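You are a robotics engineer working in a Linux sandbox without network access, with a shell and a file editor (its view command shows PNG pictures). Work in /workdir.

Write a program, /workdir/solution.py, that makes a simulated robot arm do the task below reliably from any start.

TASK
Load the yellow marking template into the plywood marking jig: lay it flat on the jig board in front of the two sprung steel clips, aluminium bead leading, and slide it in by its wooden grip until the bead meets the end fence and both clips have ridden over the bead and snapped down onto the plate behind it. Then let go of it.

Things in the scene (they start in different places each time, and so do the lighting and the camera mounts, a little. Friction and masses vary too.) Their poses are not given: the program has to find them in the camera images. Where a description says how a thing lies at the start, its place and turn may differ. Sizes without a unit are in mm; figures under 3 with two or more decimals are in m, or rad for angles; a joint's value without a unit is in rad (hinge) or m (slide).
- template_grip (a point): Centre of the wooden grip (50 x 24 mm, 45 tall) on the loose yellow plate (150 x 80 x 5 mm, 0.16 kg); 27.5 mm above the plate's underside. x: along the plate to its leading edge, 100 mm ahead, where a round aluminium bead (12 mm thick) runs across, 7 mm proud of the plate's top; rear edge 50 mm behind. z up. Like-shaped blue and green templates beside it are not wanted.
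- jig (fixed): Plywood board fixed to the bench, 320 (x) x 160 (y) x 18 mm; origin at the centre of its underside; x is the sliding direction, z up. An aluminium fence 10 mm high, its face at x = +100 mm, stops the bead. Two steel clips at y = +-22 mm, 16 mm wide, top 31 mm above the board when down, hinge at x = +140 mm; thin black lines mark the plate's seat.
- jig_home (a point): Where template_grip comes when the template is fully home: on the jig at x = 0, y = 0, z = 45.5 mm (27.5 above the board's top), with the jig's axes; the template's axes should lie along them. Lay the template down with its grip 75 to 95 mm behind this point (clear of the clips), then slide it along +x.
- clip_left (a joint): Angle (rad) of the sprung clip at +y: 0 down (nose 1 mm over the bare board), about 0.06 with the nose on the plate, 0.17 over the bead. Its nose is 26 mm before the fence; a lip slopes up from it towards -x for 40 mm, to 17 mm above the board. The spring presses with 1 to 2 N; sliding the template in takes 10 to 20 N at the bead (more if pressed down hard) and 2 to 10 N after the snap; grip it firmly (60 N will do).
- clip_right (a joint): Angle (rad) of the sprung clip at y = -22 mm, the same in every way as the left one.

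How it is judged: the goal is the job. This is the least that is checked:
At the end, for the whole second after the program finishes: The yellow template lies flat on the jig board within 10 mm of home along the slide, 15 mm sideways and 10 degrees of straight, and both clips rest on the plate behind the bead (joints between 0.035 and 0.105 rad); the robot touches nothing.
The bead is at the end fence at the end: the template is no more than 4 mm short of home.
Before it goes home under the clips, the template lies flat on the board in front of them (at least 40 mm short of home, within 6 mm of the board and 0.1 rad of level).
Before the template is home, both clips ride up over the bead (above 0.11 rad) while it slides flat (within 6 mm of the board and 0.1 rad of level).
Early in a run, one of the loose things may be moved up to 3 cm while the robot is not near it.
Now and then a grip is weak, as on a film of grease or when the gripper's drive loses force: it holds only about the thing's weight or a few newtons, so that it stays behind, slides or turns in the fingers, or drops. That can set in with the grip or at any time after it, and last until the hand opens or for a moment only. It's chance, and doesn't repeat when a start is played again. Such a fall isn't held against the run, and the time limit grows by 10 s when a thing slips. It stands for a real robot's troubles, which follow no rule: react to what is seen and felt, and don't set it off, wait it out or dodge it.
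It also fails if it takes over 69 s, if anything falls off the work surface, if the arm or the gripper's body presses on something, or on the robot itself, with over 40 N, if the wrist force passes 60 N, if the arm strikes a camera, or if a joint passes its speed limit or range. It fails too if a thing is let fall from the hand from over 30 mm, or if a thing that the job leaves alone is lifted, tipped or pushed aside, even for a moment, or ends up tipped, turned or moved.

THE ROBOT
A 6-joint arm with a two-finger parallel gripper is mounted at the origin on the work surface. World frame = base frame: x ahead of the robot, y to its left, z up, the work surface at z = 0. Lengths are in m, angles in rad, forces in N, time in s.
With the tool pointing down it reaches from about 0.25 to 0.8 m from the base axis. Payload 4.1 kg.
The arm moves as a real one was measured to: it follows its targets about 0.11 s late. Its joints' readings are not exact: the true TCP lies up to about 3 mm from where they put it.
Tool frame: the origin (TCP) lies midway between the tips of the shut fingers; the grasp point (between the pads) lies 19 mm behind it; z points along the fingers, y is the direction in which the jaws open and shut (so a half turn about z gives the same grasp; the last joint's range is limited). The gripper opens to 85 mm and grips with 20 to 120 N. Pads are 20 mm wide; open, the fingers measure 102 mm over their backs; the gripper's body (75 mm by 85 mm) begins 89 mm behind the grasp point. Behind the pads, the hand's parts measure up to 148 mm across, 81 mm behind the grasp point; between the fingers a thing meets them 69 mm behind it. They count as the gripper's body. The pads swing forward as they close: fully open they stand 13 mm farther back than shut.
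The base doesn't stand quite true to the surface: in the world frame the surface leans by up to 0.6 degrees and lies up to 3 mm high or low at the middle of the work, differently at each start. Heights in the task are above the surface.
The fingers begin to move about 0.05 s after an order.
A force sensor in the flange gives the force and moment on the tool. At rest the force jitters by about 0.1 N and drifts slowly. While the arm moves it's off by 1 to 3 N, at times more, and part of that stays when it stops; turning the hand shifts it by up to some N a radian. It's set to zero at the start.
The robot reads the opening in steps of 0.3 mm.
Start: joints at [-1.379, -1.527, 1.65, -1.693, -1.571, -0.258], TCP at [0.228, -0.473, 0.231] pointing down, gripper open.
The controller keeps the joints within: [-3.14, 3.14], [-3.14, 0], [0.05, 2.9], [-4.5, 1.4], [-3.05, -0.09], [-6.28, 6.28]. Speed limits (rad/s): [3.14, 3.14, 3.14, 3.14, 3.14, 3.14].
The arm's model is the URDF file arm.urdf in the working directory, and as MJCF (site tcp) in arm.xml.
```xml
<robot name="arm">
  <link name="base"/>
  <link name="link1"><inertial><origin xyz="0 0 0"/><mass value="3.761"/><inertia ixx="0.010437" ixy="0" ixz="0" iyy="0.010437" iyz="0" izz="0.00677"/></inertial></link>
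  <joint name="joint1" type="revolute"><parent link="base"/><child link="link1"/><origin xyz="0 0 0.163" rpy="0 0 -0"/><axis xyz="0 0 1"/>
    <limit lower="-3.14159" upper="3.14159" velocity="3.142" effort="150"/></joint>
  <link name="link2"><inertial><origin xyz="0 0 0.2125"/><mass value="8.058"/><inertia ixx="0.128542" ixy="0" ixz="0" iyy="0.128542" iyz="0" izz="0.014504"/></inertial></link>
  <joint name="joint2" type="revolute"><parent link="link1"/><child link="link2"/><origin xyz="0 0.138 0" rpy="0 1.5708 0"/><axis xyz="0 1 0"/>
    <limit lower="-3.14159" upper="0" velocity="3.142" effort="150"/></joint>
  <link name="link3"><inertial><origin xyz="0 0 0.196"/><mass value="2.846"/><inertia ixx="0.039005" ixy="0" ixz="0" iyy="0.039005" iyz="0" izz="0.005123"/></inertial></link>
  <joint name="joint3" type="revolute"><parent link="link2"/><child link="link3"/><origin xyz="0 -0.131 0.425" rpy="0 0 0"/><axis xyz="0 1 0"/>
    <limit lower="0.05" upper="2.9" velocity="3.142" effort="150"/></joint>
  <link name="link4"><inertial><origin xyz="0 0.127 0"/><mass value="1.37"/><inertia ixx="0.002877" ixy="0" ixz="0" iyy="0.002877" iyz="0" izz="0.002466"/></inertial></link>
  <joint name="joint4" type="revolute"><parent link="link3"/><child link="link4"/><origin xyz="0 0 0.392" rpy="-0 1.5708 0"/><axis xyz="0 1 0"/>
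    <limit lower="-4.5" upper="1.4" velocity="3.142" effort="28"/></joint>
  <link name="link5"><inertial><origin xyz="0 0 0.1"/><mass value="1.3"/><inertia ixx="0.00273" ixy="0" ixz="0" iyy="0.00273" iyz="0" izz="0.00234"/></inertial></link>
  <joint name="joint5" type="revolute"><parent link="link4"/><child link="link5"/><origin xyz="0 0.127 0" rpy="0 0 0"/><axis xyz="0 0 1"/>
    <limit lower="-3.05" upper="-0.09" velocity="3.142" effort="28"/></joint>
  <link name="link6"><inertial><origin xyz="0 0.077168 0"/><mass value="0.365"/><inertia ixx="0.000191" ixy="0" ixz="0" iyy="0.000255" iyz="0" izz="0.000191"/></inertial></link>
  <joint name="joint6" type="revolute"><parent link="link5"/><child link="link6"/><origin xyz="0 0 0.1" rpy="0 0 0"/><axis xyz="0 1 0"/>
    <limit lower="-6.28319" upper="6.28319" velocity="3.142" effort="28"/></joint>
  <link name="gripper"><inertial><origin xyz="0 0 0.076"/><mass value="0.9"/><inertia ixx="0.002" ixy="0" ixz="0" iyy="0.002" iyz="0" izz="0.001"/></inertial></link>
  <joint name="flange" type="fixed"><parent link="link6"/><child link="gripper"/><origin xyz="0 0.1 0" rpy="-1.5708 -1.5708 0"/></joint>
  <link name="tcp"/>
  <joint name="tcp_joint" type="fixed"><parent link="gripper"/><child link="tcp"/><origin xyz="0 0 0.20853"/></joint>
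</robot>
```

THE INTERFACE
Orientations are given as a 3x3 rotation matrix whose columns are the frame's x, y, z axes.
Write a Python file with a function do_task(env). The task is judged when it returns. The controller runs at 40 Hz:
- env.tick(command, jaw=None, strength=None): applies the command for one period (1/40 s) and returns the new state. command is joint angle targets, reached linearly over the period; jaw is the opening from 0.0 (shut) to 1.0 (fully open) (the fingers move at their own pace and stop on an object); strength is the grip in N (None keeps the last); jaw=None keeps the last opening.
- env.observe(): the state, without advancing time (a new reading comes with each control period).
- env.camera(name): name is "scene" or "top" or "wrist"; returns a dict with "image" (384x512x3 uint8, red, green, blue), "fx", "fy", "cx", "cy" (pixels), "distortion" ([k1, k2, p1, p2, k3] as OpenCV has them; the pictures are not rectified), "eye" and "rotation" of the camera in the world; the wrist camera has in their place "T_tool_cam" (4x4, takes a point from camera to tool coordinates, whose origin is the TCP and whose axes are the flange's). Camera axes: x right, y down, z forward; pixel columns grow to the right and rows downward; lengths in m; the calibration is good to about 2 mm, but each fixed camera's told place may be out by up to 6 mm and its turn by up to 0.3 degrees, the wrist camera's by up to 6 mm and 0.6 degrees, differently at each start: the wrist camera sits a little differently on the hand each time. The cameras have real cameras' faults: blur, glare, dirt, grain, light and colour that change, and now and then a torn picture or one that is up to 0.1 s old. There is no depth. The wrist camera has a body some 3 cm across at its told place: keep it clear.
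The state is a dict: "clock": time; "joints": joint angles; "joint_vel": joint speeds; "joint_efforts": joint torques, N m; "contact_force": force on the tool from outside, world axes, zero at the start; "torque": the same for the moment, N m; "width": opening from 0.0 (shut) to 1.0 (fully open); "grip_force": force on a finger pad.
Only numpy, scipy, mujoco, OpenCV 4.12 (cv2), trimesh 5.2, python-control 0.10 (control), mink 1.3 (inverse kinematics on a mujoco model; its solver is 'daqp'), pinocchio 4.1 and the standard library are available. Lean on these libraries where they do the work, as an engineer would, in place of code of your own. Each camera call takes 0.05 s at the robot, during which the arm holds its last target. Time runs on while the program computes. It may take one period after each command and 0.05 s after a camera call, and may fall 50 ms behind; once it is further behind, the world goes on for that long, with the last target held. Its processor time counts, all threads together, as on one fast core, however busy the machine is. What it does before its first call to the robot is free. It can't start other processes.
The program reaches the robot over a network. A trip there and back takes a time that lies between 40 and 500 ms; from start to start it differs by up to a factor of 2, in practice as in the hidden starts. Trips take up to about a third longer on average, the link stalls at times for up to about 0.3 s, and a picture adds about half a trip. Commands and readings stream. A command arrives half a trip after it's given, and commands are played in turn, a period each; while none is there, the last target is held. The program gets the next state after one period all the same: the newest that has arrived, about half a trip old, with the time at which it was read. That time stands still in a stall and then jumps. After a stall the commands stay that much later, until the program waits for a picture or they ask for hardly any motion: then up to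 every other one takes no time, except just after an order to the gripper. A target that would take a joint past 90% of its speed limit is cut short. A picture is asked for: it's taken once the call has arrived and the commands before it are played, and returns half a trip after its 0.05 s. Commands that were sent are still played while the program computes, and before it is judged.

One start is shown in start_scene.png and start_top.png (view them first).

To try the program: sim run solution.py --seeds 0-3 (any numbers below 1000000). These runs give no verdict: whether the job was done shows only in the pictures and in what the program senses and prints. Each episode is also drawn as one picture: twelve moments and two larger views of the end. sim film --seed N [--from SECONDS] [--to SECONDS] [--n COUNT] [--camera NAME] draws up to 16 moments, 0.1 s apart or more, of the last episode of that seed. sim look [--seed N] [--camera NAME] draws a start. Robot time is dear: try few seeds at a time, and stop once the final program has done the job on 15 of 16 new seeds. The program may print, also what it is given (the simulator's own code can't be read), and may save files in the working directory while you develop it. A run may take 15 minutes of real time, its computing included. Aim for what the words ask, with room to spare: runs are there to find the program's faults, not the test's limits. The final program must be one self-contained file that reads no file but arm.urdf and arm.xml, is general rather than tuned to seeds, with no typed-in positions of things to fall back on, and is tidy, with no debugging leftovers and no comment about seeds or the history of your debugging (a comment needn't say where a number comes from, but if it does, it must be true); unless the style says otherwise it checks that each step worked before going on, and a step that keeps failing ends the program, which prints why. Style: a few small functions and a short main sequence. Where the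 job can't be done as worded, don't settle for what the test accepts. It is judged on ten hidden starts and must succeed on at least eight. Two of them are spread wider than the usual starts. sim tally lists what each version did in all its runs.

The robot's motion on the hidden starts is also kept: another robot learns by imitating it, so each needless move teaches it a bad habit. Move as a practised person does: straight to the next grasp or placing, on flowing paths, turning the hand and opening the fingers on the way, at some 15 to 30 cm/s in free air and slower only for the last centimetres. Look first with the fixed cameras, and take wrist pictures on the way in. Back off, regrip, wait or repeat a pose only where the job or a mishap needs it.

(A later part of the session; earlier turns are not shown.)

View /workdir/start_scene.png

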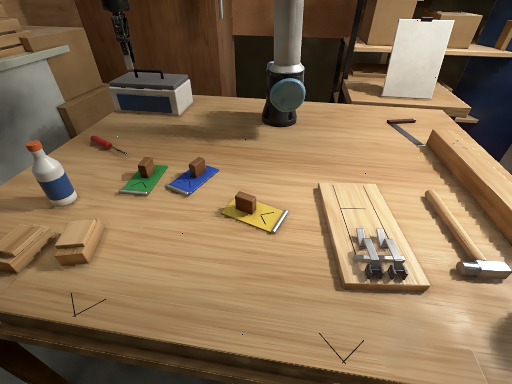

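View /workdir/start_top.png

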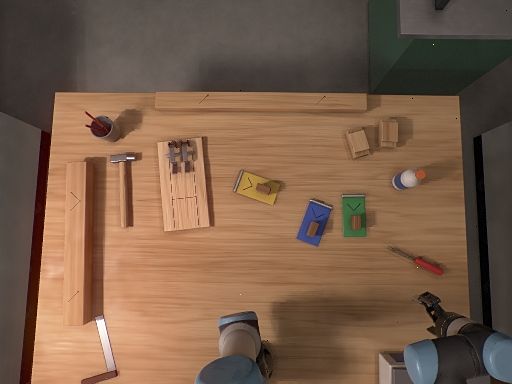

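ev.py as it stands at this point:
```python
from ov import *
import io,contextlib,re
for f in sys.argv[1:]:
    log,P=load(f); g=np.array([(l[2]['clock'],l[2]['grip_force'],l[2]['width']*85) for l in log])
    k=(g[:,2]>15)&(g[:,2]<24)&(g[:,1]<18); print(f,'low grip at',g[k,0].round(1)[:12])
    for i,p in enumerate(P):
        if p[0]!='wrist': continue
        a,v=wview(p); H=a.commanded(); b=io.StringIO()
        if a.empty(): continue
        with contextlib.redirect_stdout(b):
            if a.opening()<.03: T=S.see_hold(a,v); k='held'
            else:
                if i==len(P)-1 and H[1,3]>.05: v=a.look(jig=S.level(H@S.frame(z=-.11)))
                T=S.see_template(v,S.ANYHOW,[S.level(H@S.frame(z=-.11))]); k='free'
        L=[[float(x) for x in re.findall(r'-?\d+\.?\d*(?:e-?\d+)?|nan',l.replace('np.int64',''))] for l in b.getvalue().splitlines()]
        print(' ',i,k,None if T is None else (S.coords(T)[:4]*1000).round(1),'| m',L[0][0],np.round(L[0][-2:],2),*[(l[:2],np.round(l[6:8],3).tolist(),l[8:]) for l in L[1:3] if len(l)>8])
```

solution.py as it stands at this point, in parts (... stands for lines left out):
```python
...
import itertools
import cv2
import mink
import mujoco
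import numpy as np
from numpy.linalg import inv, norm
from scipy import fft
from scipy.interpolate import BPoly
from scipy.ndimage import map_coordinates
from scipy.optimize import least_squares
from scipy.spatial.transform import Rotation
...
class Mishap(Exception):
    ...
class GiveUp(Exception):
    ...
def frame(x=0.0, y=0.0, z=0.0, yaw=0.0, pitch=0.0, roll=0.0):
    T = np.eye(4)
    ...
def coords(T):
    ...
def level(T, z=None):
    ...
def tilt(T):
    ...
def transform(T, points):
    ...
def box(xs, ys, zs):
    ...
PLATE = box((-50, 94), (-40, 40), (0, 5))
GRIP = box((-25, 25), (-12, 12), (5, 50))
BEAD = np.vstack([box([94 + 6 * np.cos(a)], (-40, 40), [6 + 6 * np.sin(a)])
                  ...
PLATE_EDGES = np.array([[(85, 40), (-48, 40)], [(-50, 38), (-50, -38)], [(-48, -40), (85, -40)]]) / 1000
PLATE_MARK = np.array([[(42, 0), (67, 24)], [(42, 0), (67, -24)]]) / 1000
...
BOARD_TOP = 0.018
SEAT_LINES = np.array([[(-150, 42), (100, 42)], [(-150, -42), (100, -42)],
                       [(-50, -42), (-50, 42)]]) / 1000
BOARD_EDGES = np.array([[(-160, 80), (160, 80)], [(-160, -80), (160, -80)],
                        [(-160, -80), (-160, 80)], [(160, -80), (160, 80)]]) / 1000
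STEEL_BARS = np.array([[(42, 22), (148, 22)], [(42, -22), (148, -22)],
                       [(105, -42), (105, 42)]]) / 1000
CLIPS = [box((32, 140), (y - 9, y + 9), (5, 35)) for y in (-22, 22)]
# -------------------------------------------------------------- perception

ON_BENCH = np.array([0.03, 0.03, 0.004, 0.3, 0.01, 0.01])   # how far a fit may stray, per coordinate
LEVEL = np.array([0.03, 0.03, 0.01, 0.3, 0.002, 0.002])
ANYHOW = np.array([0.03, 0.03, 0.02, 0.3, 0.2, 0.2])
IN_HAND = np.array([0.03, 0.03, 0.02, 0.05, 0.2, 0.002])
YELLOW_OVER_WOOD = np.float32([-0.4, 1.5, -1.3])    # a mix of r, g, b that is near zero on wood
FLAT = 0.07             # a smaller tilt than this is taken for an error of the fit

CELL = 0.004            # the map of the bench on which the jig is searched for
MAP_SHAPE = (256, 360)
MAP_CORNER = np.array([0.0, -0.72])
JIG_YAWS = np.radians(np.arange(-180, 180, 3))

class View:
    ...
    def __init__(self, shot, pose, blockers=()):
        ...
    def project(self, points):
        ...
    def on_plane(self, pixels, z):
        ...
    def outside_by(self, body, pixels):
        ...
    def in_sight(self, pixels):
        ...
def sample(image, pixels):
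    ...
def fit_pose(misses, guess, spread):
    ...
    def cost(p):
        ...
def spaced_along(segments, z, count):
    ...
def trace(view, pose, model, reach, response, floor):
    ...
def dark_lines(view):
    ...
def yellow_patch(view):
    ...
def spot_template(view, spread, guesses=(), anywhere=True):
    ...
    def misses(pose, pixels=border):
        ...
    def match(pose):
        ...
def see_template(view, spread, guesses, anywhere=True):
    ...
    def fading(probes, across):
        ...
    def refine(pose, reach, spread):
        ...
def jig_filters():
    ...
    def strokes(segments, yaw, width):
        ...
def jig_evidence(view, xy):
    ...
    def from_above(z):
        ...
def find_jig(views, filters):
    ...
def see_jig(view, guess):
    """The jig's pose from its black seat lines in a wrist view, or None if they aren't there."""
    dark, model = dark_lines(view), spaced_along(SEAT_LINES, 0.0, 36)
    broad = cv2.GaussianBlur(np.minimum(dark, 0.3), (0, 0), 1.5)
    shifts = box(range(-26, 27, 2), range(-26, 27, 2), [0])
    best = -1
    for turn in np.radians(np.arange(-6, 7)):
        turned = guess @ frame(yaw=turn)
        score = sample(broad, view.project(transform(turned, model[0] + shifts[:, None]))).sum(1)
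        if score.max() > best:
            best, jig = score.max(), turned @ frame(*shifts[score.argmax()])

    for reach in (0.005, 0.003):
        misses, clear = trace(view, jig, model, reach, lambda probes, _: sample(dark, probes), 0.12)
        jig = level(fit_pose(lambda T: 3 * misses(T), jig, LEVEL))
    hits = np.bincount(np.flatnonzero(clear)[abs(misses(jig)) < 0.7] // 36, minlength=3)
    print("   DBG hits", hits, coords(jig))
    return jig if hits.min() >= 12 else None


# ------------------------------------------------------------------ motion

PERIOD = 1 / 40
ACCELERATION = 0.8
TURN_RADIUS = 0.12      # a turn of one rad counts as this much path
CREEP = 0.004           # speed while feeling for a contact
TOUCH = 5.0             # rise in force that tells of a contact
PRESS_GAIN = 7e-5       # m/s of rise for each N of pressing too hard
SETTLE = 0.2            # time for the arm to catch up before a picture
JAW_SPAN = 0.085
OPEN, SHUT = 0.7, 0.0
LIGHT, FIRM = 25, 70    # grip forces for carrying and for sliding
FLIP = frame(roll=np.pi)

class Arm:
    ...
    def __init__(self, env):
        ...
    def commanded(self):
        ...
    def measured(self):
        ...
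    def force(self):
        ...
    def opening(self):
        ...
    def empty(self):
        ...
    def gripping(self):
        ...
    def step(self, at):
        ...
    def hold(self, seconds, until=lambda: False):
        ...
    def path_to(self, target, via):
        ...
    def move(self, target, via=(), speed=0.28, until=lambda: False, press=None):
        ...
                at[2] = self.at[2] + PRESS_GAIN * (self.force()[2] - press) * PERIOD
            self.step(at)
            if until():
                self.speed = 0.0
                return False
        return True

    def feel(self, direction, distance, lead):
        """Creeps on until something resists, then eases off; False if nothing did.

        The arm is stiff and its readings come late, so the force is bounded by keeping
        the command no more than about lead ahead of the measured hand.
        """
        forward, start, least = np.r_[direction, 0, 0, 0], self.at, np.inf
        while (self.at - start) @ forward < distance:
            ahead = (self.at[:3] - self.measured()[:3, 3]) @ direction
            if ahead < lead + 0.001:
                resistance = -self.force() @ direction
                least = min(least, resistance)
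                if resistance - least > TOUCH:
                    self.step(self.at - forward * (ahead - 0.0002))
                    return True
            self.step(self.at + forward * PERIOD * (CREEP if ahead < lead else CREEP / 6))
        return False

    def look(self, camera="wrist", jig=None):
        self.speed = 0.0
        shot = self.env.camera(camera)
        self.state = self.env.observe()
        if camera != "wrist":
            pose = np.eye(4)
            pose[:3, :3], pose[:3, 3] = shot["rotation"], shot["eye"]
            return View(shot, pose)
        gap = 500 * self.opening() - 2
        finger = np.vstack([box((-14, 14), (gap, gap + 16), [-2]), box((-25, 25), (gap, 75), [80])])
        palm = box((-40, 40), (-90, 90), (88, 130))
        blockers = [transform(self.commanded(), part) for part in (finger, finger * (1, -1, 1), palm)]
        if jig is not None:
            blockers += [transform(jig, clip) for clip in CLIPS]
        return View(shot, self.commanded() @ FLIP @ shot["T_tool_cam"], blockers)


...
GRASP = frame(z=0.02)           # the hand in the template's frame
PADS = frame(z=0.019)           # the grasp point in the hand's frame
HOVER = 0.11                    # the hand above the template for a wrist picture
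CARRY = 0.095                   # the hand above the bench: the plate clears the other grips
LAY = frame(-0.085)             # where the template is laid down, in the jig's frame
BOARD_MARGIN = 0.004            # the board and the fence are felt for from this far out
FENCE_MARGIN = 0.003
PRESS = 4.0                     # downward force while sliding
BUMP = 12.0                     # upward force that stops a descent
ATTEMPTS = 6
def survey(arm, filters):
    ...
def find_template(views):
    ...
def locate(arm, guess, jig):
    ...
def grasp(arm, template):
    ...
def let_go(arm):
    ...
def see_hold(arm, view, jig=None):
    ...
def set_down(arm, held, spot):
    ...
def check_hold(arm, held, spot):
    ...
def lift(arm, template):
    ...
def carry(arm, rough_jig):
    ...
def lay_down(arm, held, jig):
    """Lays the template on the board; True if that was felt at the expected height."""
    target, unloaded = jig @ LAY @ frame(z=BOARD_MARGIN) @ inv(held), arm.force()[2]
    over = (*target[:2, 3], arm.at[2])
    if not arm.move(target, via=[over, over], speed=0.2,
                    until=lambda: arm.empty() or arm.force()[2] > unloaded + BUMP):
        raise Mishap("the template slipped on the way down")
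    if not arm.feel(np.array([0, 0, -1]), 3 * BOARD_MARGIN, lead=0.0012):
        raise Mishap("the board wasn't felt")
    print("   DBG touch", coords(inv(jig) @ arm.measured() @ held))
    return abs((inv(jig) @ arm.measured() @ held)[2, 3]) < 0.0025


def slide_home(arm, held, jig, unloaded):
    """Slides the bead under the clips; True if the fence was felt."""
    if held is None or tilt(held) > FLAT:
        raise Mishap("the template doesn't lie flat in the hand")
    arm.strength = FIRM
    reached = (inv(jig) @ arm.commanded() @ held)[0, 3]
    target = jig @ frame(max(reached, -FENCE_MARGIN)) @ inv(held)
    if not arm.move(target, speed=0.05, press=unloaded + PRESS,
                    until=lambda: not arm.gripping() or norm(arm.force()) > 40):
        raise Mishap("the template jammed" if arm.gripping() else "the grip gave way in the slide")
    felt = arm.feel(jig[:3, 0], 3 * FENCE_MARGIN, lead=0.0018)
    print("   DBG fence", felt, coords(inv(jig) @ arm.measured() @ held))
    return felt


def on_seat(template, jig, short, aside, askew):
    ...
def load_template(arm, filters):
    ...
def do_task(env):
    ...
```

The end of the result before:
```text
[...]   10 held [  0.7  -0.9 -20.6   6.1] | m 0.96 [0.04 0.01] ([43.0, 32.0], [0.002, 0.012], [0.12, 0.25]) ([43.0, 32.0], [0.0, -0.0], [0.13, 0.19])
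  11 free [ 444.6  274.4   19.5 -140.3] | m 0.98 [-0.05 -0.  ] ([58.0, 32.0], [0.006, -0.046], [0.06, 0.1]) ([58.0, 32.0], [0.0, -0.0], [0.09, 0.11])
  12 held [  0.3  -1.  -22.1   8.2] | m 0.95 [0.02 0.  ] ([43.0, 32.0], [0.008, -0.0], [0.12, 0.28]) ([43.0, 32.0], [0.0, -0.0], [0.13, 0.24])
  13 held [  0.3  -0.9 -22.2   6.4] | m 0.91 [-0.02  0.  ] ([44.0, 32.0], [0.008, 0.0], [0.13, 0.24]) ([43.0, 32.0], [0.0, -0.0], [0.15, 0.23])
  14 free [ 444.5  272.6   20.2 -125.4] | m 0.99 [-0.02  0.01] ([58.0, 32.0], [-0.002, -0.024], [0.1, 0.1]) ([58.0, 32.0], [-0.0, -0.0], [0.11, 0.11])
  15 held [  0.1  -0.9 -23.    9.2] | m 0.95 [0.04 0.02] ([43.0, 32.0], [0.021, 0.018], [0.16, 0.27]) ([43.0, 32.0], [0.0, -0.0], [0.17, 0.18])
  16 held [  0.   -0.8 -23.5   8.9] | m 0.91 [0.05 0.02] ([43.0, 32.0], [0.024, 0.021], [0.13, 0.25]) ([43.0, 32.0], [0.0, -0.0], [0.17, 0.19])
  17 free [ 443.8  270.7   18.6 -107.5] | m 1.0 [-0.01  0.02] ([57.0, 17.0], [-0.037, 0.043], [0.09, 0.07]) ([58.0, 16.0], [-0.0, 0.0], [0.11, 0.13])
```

```bash
cd /workdir; sed -i 's/palm = box((-40, 40), (-90, 90), (88, 130))/palm = box((-100, 5), (-150, 150), [88])/; s/^FLAT = 0.07/FLAT = 0.09/' solution.py; python3 ev.py data/r146* data/r147* data/r1458* data/r14488* data/r14470* | grep free | cut -c1-110; cat solution.py rec.py > dev.py; sim run dev.py --seeds 5,9,10,17 | grep -v 'DBG match\|DBG refine\|drawn'
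```

```text
  2 free [  537.3   -79.4    -3.  -1740.3] | m 0.95 [ 0.   -0.01] ([110.0, 32.0], [0.007, -0.01], [0.09, 0.1])
  4 free [  537.3   -79.5    -2.9 -1740.7] | m 0.95 [ 0.01 -0.01] ([109.0, 32.0], [0.012, 0.009], [0.1, 0.16])
  6 free [  537.3   -79.4    -2.8 -1739. ] | m 0.95 [ 0.01 -0.01] ([108.0, 32.0], [0.009, 0.01], [0.07, 0.11])
  8 free [  537.2   -79.5    -3.  -1740. ] | m 0.95 [ 0.01 -0.01] ([109.0, 32.0], [0.012, 0.001], [0.11, 0.15]
  2 free [ 385.2 -248.1    2.  -968.5] | m 0.91 [0.02 0.  ] ([107.0, 32.0], [0.002, -0.018], [0.07, 0.14]) ([1
  5 free [561.4 297.2  20.1 263.4] | m 0.89 [0.04 0.  ] ([110.0, 16.0], [0.01, -0.006], [0.05, 0.11]) ([110.0,
  2 free [ 494.1 -251.9    1.2 1100.3] | m 0.99 [0.01 0.  ] ([120.0, 32.0], [-0.013, 0.011], [0.06, 0.13]) ([1
  5 free [537.  233.3  23.6 -59.9] | m 0.91 [ 0.02 -0.01] ([110.0, 15.0], [0.004, 0.019], [0.06, 0.09]) ([110.
  2 free [ 586.  -322.2    7.7 2094.9] | m 0.99 [0.02 0.02] ([110.0, 32.0], [-0.011, 0.016], [0.13, 0.15]) ([1
  5 free [516.3 208.2  26.3  20.6] | m 0.82 [0.04 0.01] ([109.0, 16.0], [0.019, 0.022], [0.09, 0.07]) ([108.0,
  2 free [  513.5   -37.8     1.  -1606. ] | m 0.84 [ 0.01 -0.02] ([120.0, 32.0], [-0.005, -0.003], [0.08, 0.1
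  4 free [  509.3   -37.6     1.2 -1567.3] | m 0.83 [ 0.01 -0.02] ([107.0, 32.0], [-0.002, -0.009], [0.05, 0.0
  7 free [550.9 165.   17.4 252.9] | m 0.78 [0.05 0.02] ([109.0, 16.0], [-0.002, -0.001], [0.08, 0.22]) ([109.
  2 free [ 468.4 -254.8   -0.8  700.1] | m 0.98 [0.01 0.01] ([120.0, 32.0], [-0.034, 0.04], [0.12, 0.19]) ([12
  5 free [ 517.2  270.3   18.9 -126. ] | m 0.93 [0.02 0.01] ([117.0, 32.0], [0.007, 0.007], [0.11, 0.15]) ([11
  7 free [ 590.7  262.6   18.5 -110.8] | m 0.82 [0.02 0.  ] ([120.0, 16.0], [0.009, -0.009], [0.07, 0.14]) ([1
  2 free [  574.2  -266.8     0.8 -3014.5] | m 0.93 [0.02 0.01] ([120.0, 32.0], [0.007, 0.005], [0.1, 0.13]) (
  5 free [476.5 301.6  19.2 145.6] | m 0.86 [0.02 0.01] ([110.0, 16.0], [-0.013, 0.005], [0.06, 0.22]) ([110.0
  2 free [  552.7  -105.3     1.7 -2265.8] | m 0.95 [-0.02 -0.01] ([111.0, 32.0], [-0.005, -0.002], [0.09, 0.1
  5 free [587.9 165.3  19.8 368. ] | m 0.77 [0.05 0.02] ([116.0, 16.0], [0.008, 0.015], [0.09, 0.13]) ([116.0,
  2 free [ 529.5  -69.    -0.5 -144.8] | m 0.94 [ 0.01 -0.  ] ([111.0, 32.0], [-0.001, -0.008], [0.08, 0.16]) 
  5 free [ 607.9  190.3   15.7 -150.8] | m 0.9 [ 0.04 -0.  ] ([110.0, 16.0], [0.018, -0.011], [0.05, 0.06]) ([
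  2 free [ 478.  -308.8   -2.6 1051.6] | m 1.0 [-0.01  0.01] ([113.0, 32.0], [-0.009, 0.018], [0.09, 0.1]) ([1
  5 free [ 442.6  276.5   16.9 -150.8] | m 0.87 [ 0.03 -0.04] ([109.0, 32.0], [0.012, -0.005], [0.08, 0.17]) (
  8 free [ 527.1  265.    16.1 -155.3] | m 0.93 [0.01 0.01] ([109.0, 16.0], [0.028, 0.006], [0.1, 0.12]) ([108
  2 free [  552.7  -105.3     1.8 -2266.4] | m 0.98 [ 0.   -0.01] ([111.0, 32.0], [-0.008, -0.016], [0.1, 0.18
  5 free [  568.2   -98.4     1.7 -2270.6] | m 0.96 [-0.03 -0.01] ([120.0, 32.0], [-0.009, -0.001], [0.08, 0.1
  7 free [  570.6  -100.4     1.8 -2265.6] | m 0.97 [-0.03 -0.02] ([120.0, 32.0], [-0.006, 0.002], [0.07, 0.12
  10 free [  573.2  -103.4     1.8 -2300.4] | m 0.95 [-0.03 -0.02] ([120.0, 32.0], [-0.009, -0.005], [0.08, 0.
  13 free [  575.8  -106.1     2.  -2337.4] | m 0.95 [-0.03 -0.01] ([120.0, 32.0], [-0.012, -0.007], [0.07, 0.
  2 free [ 478.1 -308.8   -3.  1052.8] | m 0.79 [ 0.03 -0.02] ([113.0, 32.0], [-0.009, 0.018], [0.08, 0.07]) (
  4 free [ 477.7 -308.7   -2.9 1049.9] | m 1.0 [-0.01  0.  ] ([107.0, 32.0], [-0.013, -0.004], [0.08, 0.1]) ([
  8 free [ 444.4  276.    16.9 -146.1] | m 0.96 [0.01 0.  ] ([109.0, 32.0], [0.017, -0.012], [0.07, 0.2]) ([10
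  11 free [ 444.6  274.4   19.2 -140. ] | m 0.96 [0.02 0.  ] ([110.0, 32.0], [-0.005, 0.001], [0.07, 0.13]) ([
  14 free [ 444.6  272.5   19.1 -122.2] | m 0.97 [0.03 0.  ] ([110.0, 32.0], [-0.016, 0.017], [0.1, 0.14]) ([1
  17 free [ 443.8  270.7   18.2 -107.2] | m 0.96 [0.03 0.01] ([110.0, 16.0], [-0.011, 0.003], [0.08, 0.15]) ([
seed 5: ran (18.01 s, 0.42 s of it while the program computed)
  peaks (forces smoothed over 0.04 s; joint_speed as a share of its limit): {'wrist_N': 27.15, 'joint_speed': 0.59}
  printed:
       DBG jig score 0.90133846 [0.612 0.184 0.018 0.    0.    0.   ]
       DBG held [ 0.0004 -0.0016 -0.0209  0.0006  0.      0.    ]
       DBG hits [26 24 36] [ 0.6123  0.1831  0.0185 -0.0363  0.      0.    ]
       DBG held [ 0.0002 -0.0021 -0.0199  0.0092  0.      0.    ]
       DBG touch [-0.0849  0.     -0.0004  0.     -0.0003  0.0001]
       DBG fence True [0.0001 0.0001 0.0002 0.0002 0.0003 0.0002]
       DBG seat [-0.0008  0.0012 -0.0005 -0.0059]
    The template is home.
    data/r14794325_20567.pkl
seed 9: ran (16.21 s, 0.48 s of it while the program computed)
  peaks (forces smoothed over 0.04 s; joint_speed as a share of its limit): {'wrist_N': 19.39, 'joint_speed': 0.67}
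  printed:
       DBG jig score 0.8396498 [0.556  0.168  0.018  0.2618 0.     0.    ]
       DBG held [-0.     -0.0028 -0.0195  0.0111  0.      0.    ]
       DBG hits [25 24 36] [0.5511 0.1644 0.019  0.2643 0.     0.    ]
       DBG held [-0.0002 -0.0031 -0.0195  0.0151  0.      0.    ]
       DBG touch [-0.0849 -0.      0.0007 -0.     -0.0003 -0.0001]
       DBG fence True [0.0009 0.     0.0005 0.0001 0.0012 0.0001]
       DBG seat [ 0.      0.0007 -0.0015 -0.0099]
    The template is home.
    data/r14793708_20569.pkl
seed 10: ran (18.11 s, 0.44 s of it while the program computed)
  peaks (forces smoothed over 0.04 s; joint_speed as a share of its limit): {'wrist_N': 22.29, 'joint_speed': 0.41}
  printed:
       DBG jig score 0.8854572 [ 0.596   0.26    0.018  -0.1047  0.      0.    ]
       DBG held [-0.0008  0.0043 -0.0206 -0.0181  0.      0.    ]
       DBG hits [25 24 36] [ 0.5903  0.2617  0.0191 -0.1121  0.      0.    ]
       DBG held [-0.0007  0.0042 -0.0211 -0.0193  0.      0.    ]
       DBG touch [-0.0848  0.0001  0.0002  0.     -0.0006  0.0003]
       DBG fence True [ 0.0019  0.0001  0.0004  0.0002  0.0014 -0.0002]
       DBG seat [ 0.0004  0.0006 -0.0011  0.0033]
    The template is home.
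    data/r14795166_20571.pkl
seed 17: ran (17.34 s, 0.52 s of it while the program computed)
  peaks (forces smoothed over 0.04 s; joint_speed as a share of its limit): {'wrist_N': 25.52, 'joint_speed': 0.44}
  printed:
       DBG jig score 0.8396871 [0.628 0.1   0.018 0.    0.    0.   ]
       DBG held [ 0.0002  0.0005 -0.0217  0.0001  0.      0.    ]
       DBG hits [25 23 36] [0.6305 0.0973 0.0251 0.014  0.     0.    ]
       DBG held [ 0.0001  0.0003 -0.0204 -0.0035  0.      0.    ]
       DBG touch [-0.0849  0.      0.0011  0.     -0.0004  0.    ]
       DBG fence True [-0.0002  0.0001  0.0018  0.0001 -0.0002  0.0002]
       DBG seat [-0.0009  0.0008  0.0019  0.001 ]
    The template is home.
    data/r14795214_20572.pkl
4 run
```

```bash
cd /workdir; cat > inj.py <<'E'
_tick=Rec.tick
def tick(s,q,jaw=None,strength=None):
    if not hasattr(s,'n'): s.n=0; s.m=0
    w=sum(p[0]=='wrist' for p in s.pics)
    if (MODE in('drop','swing','drop2') and w==2) or (MODE=='slide' and strength==70) or s.n: s.n+=1
    a,b,j={'drop':(22,30,.5),'drop2':(48,56,.5),'swing':(20,23,.29),'slide':(12,30,.5)}[MODE]
    if a<=s.n<b: jaw=j
    return _tick(s,q,jaw,strength)
Rec.tick=tick
E
i=0; for ms in drop:3 drop2:6 swing:7 slide:4; do m=${ms%:*}; (cat solution.py rec.py; echo "MODE='$m'"; cat inj.py) > dev_$m.py; sim run dev_$m.py --seeds ${ms#*:} | grep -v 'DBG refine'; done
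```

```text
seed 3: ran (23.94 s, 0.68 s of it while the program computed)
  peaks (forces smoothed over 0.04 s; joint_speed as a share of its limit): {'wrist_N': 27.85, 'joint_speed': 0.6}
  printed:
       DBG match 0.99 [ 0.556  -0.2634  0.0006 -3.0179  0.0005  0.0007]
       DBG jig score 0.6667161 [0.484  0.3    0.018  0.1571 0.     0.    ]
       DBG match 0.94 [ 0.5738 -0.2671  0.0009 -3.0092  0.0274  0.0091]
       DBG match 0.89 [ 0.5726 -0.2669  0.0709 -3.0109 -0.0492  0.0001]
       DBG held [-0.0001 -0.     -0.0214  0.0024  0.      0.    ]
    Mishap: the template dropped on the way.
       DBG match 0.96 [ 0.5413 -0.1587  0.0034 -2.5644  0.0185 -0.0312]
       DBG match 0.94 [ 0.5418 -0.16    0.0044 -2.5603  0.0208 -0.0319]
       DBG match 0.87 [ 0.5407 -0.1587  0.0746 -2.5614 -0.0146 -0.0001]
       DBG held [ 0.0003 -0.0017 -0.0222  0.0063  0.      0.    ]
       DBG hits [25 24 36] [0.4764 0.3001 0.0195 0.1477 0.     0.    ]
       DBG match 0.86 [0.4386 0.1797 0.0771 0.1607 0.0995 0.0031]
       DBG held [ 0.0002 -0.002  -0.0204  0.011   0.      0.    ]
       DBG touch [-0.0849 -0.     -0.0004 -0.0001 -0.0005 -0.    ]
       DBG fence True [-0.0002  0.0002 -0.      0.0003  0.0002  0.0003]
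       DBG match 0.91 [0.4759 0.3035 0.0189 0.1277 0.0088 0.0186]
       DBG seat [ 0.0005  0.0028  0.0001 -0.0112]
    The template is home.
    data/r14823772_23758.pkl
seed 3 drawn, picture: /workdir/pics/film_21_3.png
1 run
seed 6: ran (24.36 s, 0.65 s of it while the program computed)
  peaks (forces smoothed over 0.04 s; joint_speed as a share of its limit): {'wrist_N': 24.76, 'joint_speed': 0.57}
  printed:
    numpy/_core/fromnumeric.py:3860: RuntimeWarning: Mean of empty slice.
      return _methods._mean(a, axis=axis, dtype=dtype,
    numpy/_core/_methods.py:144: RuntimeWarning: invalid value encountered in scalar divide
      ret = ret.dtype.type(ret / rcount)
       DBG match 0.95 [ 0.5865 -0.3264  0.0003  2.0947  0.0001  0.0004]
       DBG jig score 0.8051631 [0.52   0.208  0.018  0.0524 0.     0.    ]
       DBG match 0.99 [ 0.586  -0.3225  0.0068  2.0942  0.0291  0.016 ]
       DBG match 0.89 [ 0.5883 -0.3232  0.0806  2.1047  0.0075  0.    ]
       DBG held [-0.0002 -0.0013 -0.0199  0.0067  0.      0.    ]
    Mishap: the template dropped on the way.
       DBG match 0.62 [ 0.4547 -0.1182  0.0115  0.706  -0.4704 -0.0257]
       DBG match 0.94 [ 0.4597 -0.1097  0.0261  0.6542 -0.3601  0.0085]
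       DBG match 0.89 [ 0.4609 -0.1107  0.0968  0.6552 -0.0427  0.    ]
       DBG held [-0.0009 -0.0016 -0.0215  0.0051  0.      0.    ]
       DBG hits [26 23 36] [0.5167 0.2078 0.027  0.0199 0.     0.    ]
       DBG match 0.83 [ 0.4609  0.0928  0.0703  0.0646 -0.0475 -0.    ]
       DBG held [-0.0008 -0.0018 -0.0211  0.0059  0.      0.    ]
       DBG touch [-0.0848 -0.0001 -0.0004 -0.     -0.0006 -0.0001]
       DBG fence True [ 0.0016  0.0001 -0.0004  0.0002  0.0014  0.0002]
       DBG match 0.84 [0.5171 0.2085 0.0269 0.0174 0.0438 0.0104]
       DBG seat [-0.0003  0.001  -0.0005  0.0018]
    The template is home.
    data/r14841664_24667.pkl
seed 6 drawn, picture: /workdir/pics/film_22_6.png
1 run
seed 7: ran (26.42 s, 0.78 s of it while the program computed)
  peaks (forces smoothed over 0.04 s; joint_speed as a share of its limit): {'wrist_N': 16.39, 'joint_speed': 0.52}
  printed:
       DBG match 0.97 [ 0.498  -0.2548  0.0003  1.0989  0.0001 -0.0002]
       DBG jig score 0.8234222 [ 0.536   0.232   0.018  -0.0524  0.      0.    ]
       DBG match 0.99 [ 0.4936 -0.2526 -0.0001  1.1025  0.0116  0.001 ]
       DBG match 0.98 [ 0.492  -0.2539  0.0728  1.1172  0.0539  0.    ]
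       DBG held [-0.0028  0.0015 -0.0255  0.0055  0.      0.    ]
    Mishap: the template dropped on the way.
       DBG match 0.61 [ 0.4739 -0.1452 -0.0102  0.8284 -0.2645 -0.0095]
       DBG match 0.95 [ 0.4747 -0.1397  0.0068  0.7743 -0.0411  0.0202]
       DBG match 0.84 [ 0.4747 -0.1383  0.0806  0.7886 -0.0488  0.0083]
       DBG held [ 0.0003  0.0019 -0.0182  0.0004  0.      0.    ]
       DBG hits [26 24 36] [ 0.5365  0.2327  0.0236 -0.0634  0.      0.    ]
       DBG match 0.84 [ 0.467   0.1268  0.0721 -0.0489 -0.086   0.0001]
       DBG held [ 0.0005  0.0014 -0.0177  0.0056  0.      0.    ]
       DBG touch [-0.0851 -0.0001  0.0039  0.      0.0002 -0.0001]
       DBG match 0.88 [ 0.4521  0.2382  0.0227 -0.062  -0.0614  0.0001]
       DBG held [-0.0001  0.0017 -0.0182  0.0024  0.      0.    ]
       DBG fence True [0.003  0.0002 0.003  0.0004 0.0024 0.0002]
       DBG match 0.91 [ 0.5372  0.2326  0.023  -0.0577  0.0218 -0.0013]
       DBG seat [ 0.0001 -0.0001 -0.0007  0.0047]
    The template is home.
    data/r14859650_25682.pkl
seed 7 drawn, picture: /workdir/pics/film_23_7.png
1 run
seed 4: ran (23.41 s, 0.56 s of it while the program computed)
  peaks (forces smoothed over 0.04 s; joint_speed as a share of its limit): {'wrist_N': 27.52, 'joint_speed': 0.18}
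  printed:
       DBG match 0.97 [ 0.5274 -0.0705 -0.0001 -0.1396 -0.0001  0.0016]
       DBG jig score 0.7665399 [ 0.604   0.192   0.018  -0.1571  0.      0.    ]
       DBG match 0.95 [ 0.5295 -0.069  -0.0005 -0.1464  0.0202 -0.0007]
       DBG match 0.88 [ 0.531  -0.0691  0.0709 -0.1445 -0.0306 -0.    ]
       DBG held [ 0.0003 -0.     -0.0219  0.0034  0.      0.    ]
       DBG hits [26 23 36] [ 0.6075  0.19    0.0168 -0.1507  0.      0.    ]
       DBG match 0.89 [ 0.5239  0.0935  0.0713 -0.1557 -0.0341  0.    ]
       DBG held [ 0.0002 -0.0002 -0.0225  0.0052  0.      0.    ]
       DBG touch [-0.085   0.     -0.0015  0.     -0.0002 -0.    ]
    Mishap: the grip gave way in the slide.
       DBG match 0.92 [ 0.5615  0.1978  0.017  -0.1618  0.0362  0.0053]
       DBG seat [-0.0468  0.0003 -0.001  -0.0036]
       DBG seat [-0.0468  0.0003 -0.001  -0.0036]
       DBG match 0.87 [ 0.5624  0.1967  0.0166 -0.1473 -0.0208 -0.    ]
       DBG held [ 0.0012 -0.0005 -0.0187  0.0069  0.      0.    ]
       DBG fence True [0.002  0.0002 0.0006 0.0003 0.0005 0.0002]
       DBG match 0.91 [ 0.6086  0.19    0.0184 -0.1477  0.037   0.0015]
       DBG seat [ 0.0005  0.0006 -0.0006  0.0004]
    The template is home.
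    data/r14876514_26808.pkl
seed 4 drawn, picture: /workdir/pics/film_24_4.png
1 run
```

```bash
cd /workdir; python3 show.py data/r14859650_25682.pkl 3 27 >/dev/null
```

View /workdir/pics/film_22_6.png

View /workdir/p.png

View /workdir/m.png

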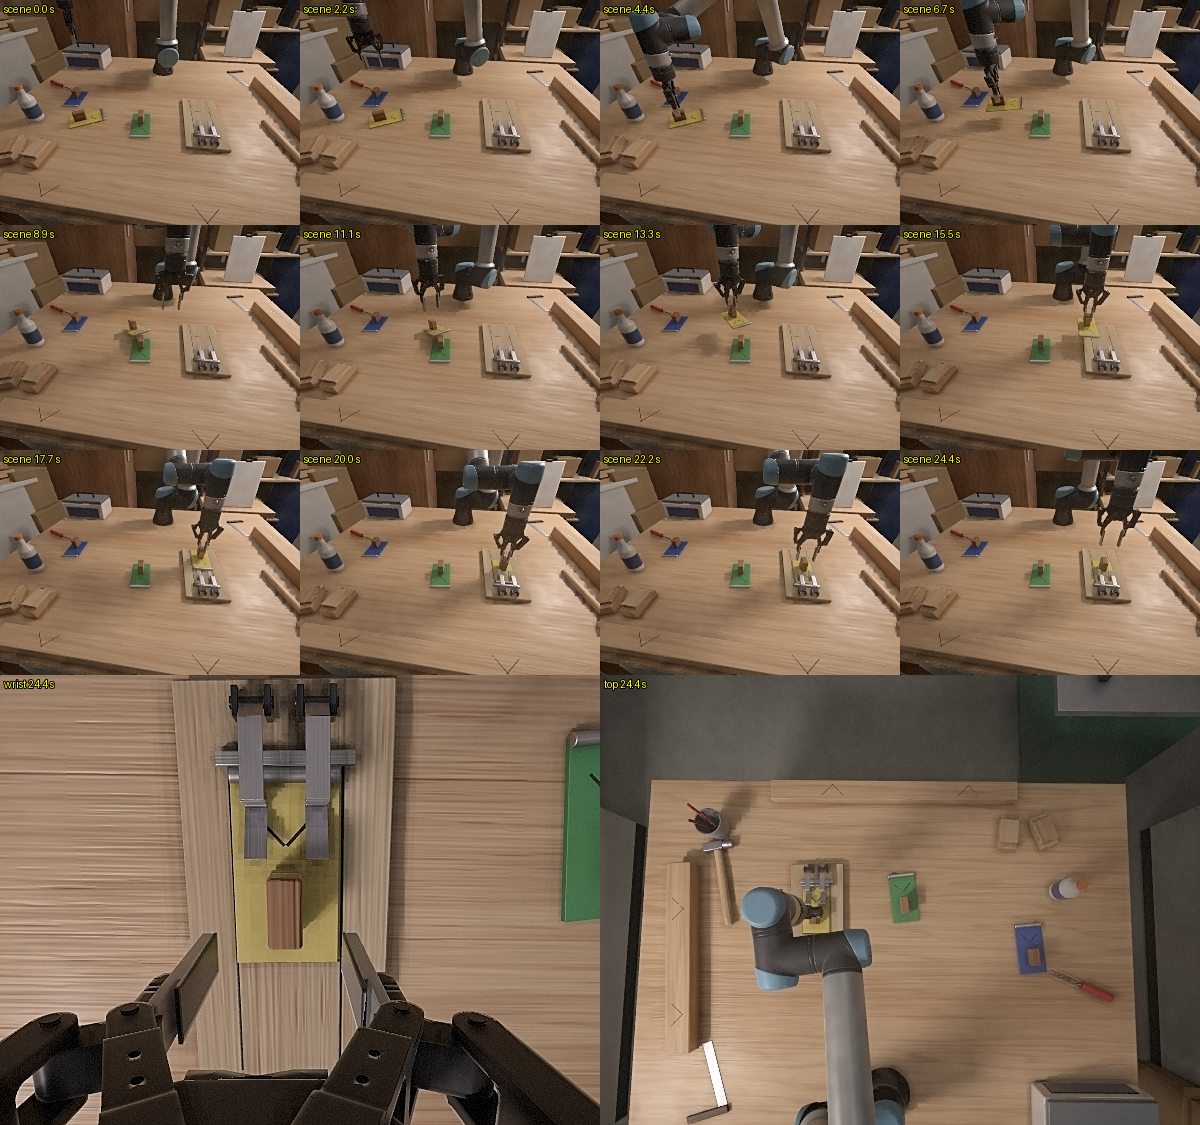

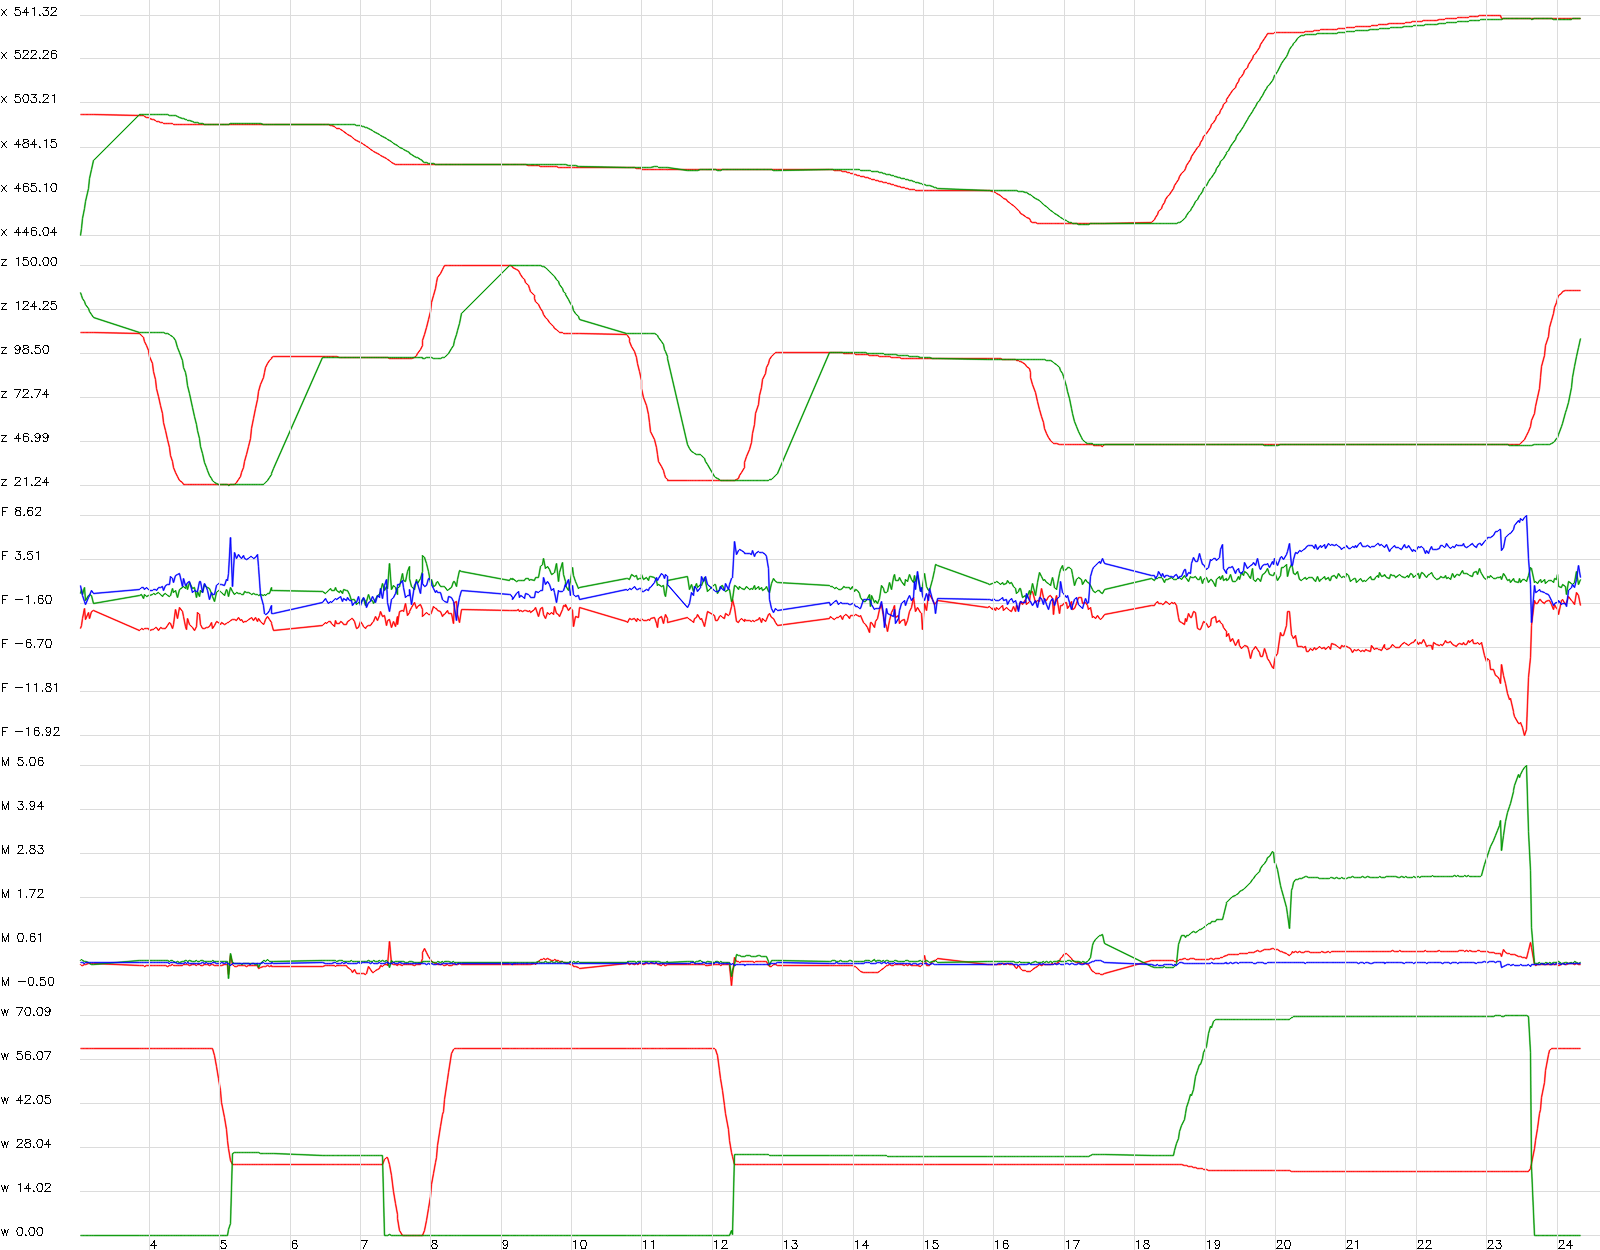

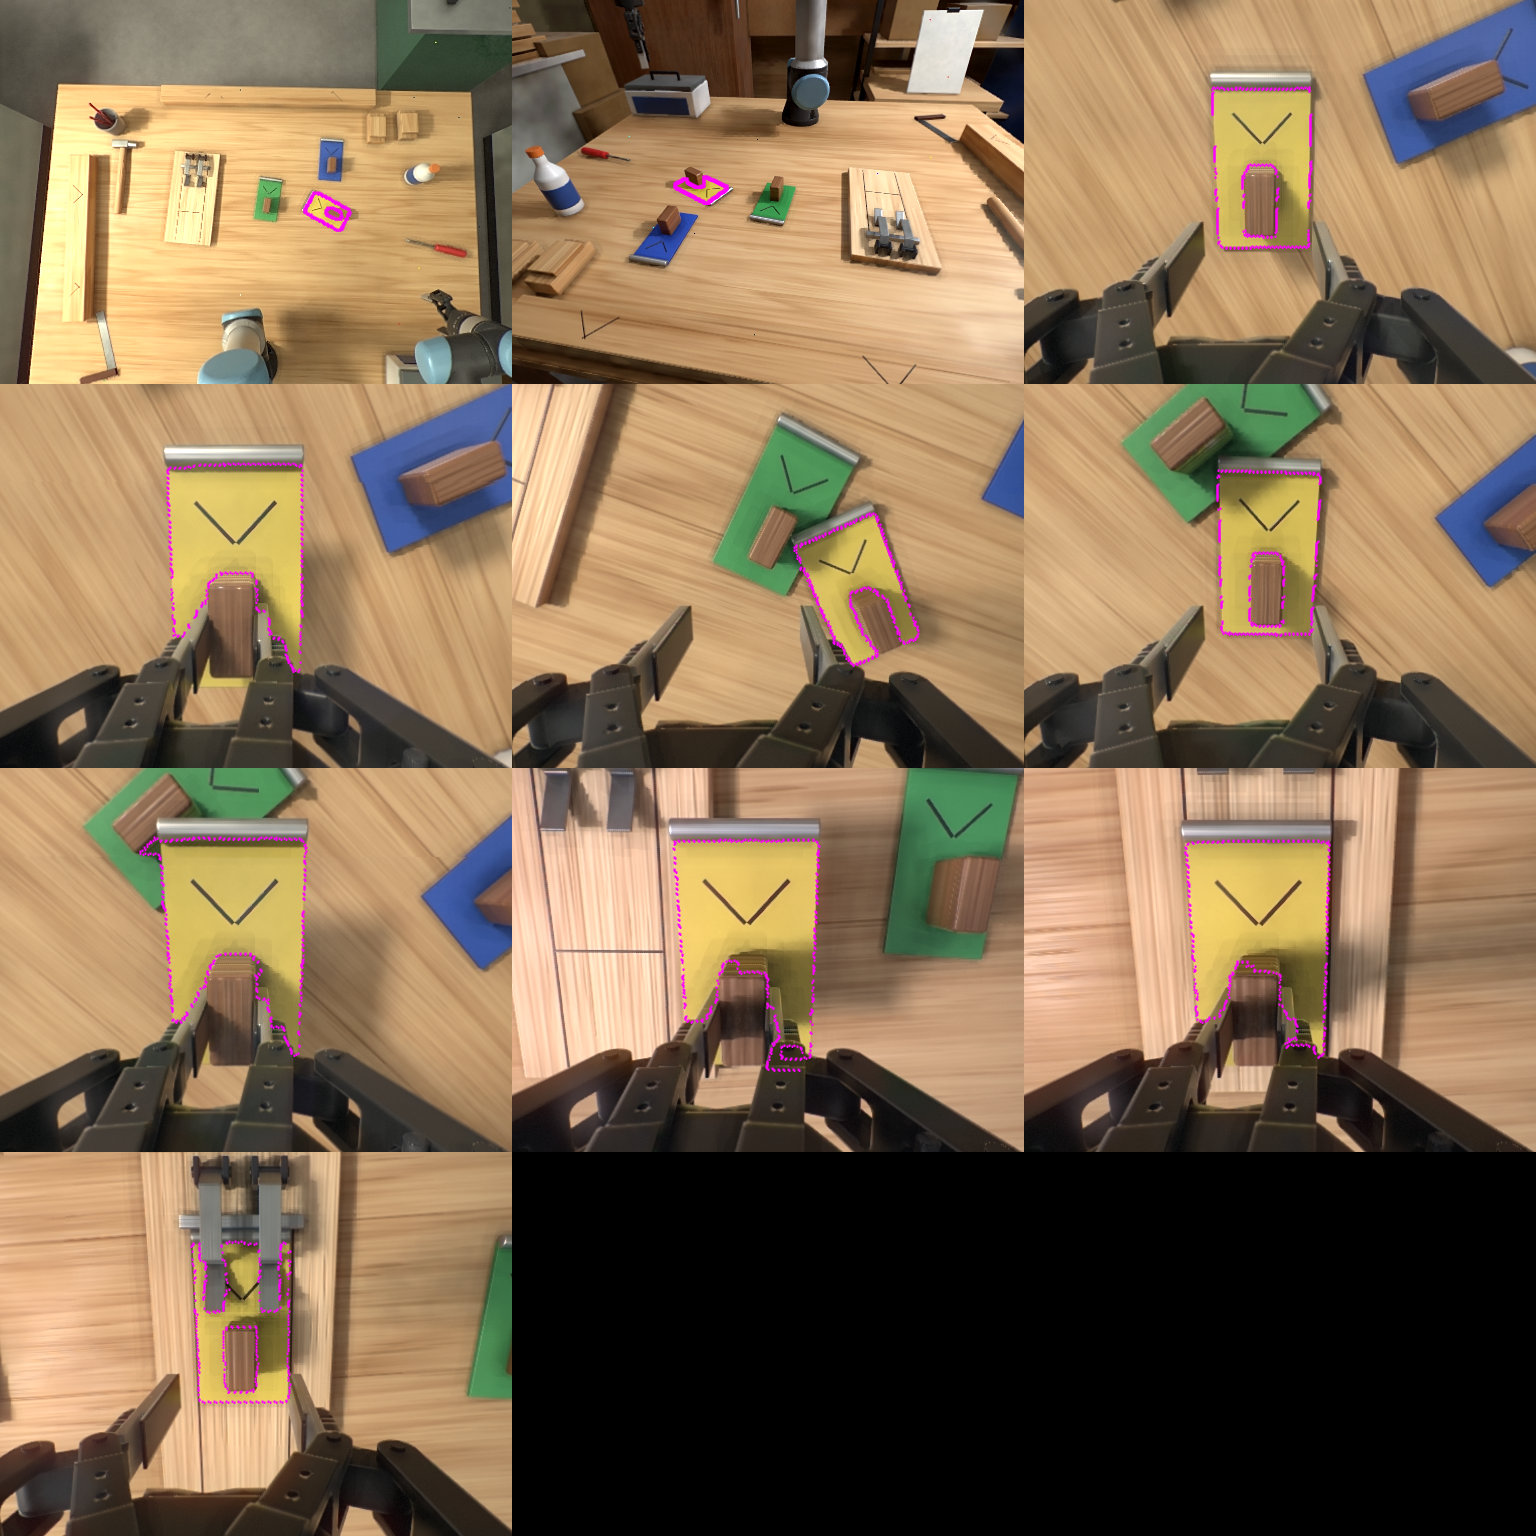

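```bash
cd /workdir; python3 - <<'E'
s=open('solution.py').read()
s=s.replace("TOUCH = 5.0             # rise in force that tells of a contact\n","")
s=s.replace("def feel(self, direction, distance, lead):","def feel(self, direction, distance, force, lead):").replace("least > TOUCH","least > force")
s=s.replace("Creeps on until something resists, then eases off; False if nothing did.","Creeps on until the resistance has risen by force, then eases off; False if it doesn't.")
s=s.replace("    if not arm.feel(np.array([0, 0, -1]), 3 * BOARD_MARGIN, lead=0.0012):","    # The force is enough to turn a slightly tilted plate flat in the light grip.\n    if not arm.feel(np.array([0, 0, -1]), 3 * BOARD_MARGIN, force=11, lead=0.0012):")
s=s.replace("3 * FENCE_MARGIN, lead","3 * FENCE_MARGIN, force=5, lead").replace("hits.min() >= 12","hits.min() >= 8")
open('solution.py','w').write(s)
E
sed -i "s/'swing':(20,23,.29)/'swing':(20,26,.273)/" inj.py; m=swing; (cat solution.py rec.py; echo "MODE='$m'"; cat inj.py) > dev_$m.py; sim run dev_$m.py --seeds 7,8 | grep -v 'DBG refine'
```

```text
seed 7: ran (19.95 s, 0.45 s of it while the program computed)
  peaks (forces smoothed over 0.04 s; joint_speed as a share of its limit): {'wrist_N': 32.17, 'joint_speed': 0.5}
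  printed:
       DBG match 0.97 [ 0.498  -0.2548  0.0003  1.0989  0.0001 -0.0002]
       DBG jig score 0.8234222 [ 0.536   0.232   0.018  -0.0524  0.      0.    ]
       DBG match 0.99 [ 0.4936 -0.2526 -0.0001  1.1025  0.0116  0.001 ]
       DBG match 0.95 [ 0.4922 -0.2515  0.0754  1.0946 -0.0238  0.0001]
       DBG held [-0.      0.0016 -0.0194 -0.0002  0.      0.    ]
       DBG hits [26 24 36] [ 0.5365  0.2327  0.0236 -0.0643  0.      0.    ]
       DBG match 0.89 [ 0.4668  0.1269  0.0711 -0.056  -0.0546  0.0001]
       DBG held [ 0.      0.0013 -0.0194 -0.0001  0.      0.    ]
       DBG touch [-0.0846  0.      0.0001 -0.0001 -0.0013  0.0002]
       DBG fence True [0.0024 0.0003 0.0011 0.0004 0.0006 0.0005]
       DBG match 0.88 [ 0.5379  0.2333  0.0238 -0.0579  0.0159 -0.0017]
       DBG seat [ 0.0005  0.0006 -0.      0.0043]
    The template is home.
    data/r14927168_27764.pkl
seed 8: ran (17.12 s, 0.44 s of it while the program computed)
  peaks (forces smoothed over 0.04 s; joint_speed as a share of its limit): {'wrist_N': 27.23, 'joint_speed': 0.2}
  printed:
       DBG match 0.93 [ 0.3719 -0.2592  0.0004 -0.9608 -0.0003 -0.0002]
       DBG jig score 0.763457 [0.572  0.296  0.018  0.2618 0.     0.    ]
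       DBG match 0.92 [ 0.3855 -0.2478  0.001  -0.967   0.0232  0.0019]
       DBG match 0.87 [ 0.3871 -0.2485  0.0764 -0.9738  0.0099  0.0001]
       DBG held [ 0.0008  0.0017 -0.0204 -0.0125  0.      0.    ]
       DBG hits [25 23 36] [0.562  0.2975 0.0181 0.2626 0.     0.    ]
       DBG match 0.87 [ 0.5397  0.1749  0.0763  0.2571  0.0354 -0.0045]
       DBG held [ 0.0007  0.0017 -0.0204 -0.0135  0.      0.    ]
       DBG touch [-0.0848  0.      0.0015  0.     -0.0006  0.    ]
       DBG fence True [0.0007 0.0001 0.0019 0.0001 0.001  0.0001]
       DBG match 0.9 [0.5631 0.2977 0.0242 0.2605 0.0396 0.0002]
       DBG seat [-0.0006 -0.0001  0.0018  0.0012]
    The template is home.
    data/r14927264_27765.pkl
seed 7 drawn, picture: /workdir/pics/film_26_7.png
seed 8 drawn, picture: /workdir/pics/film_26_8.png
2 run
```

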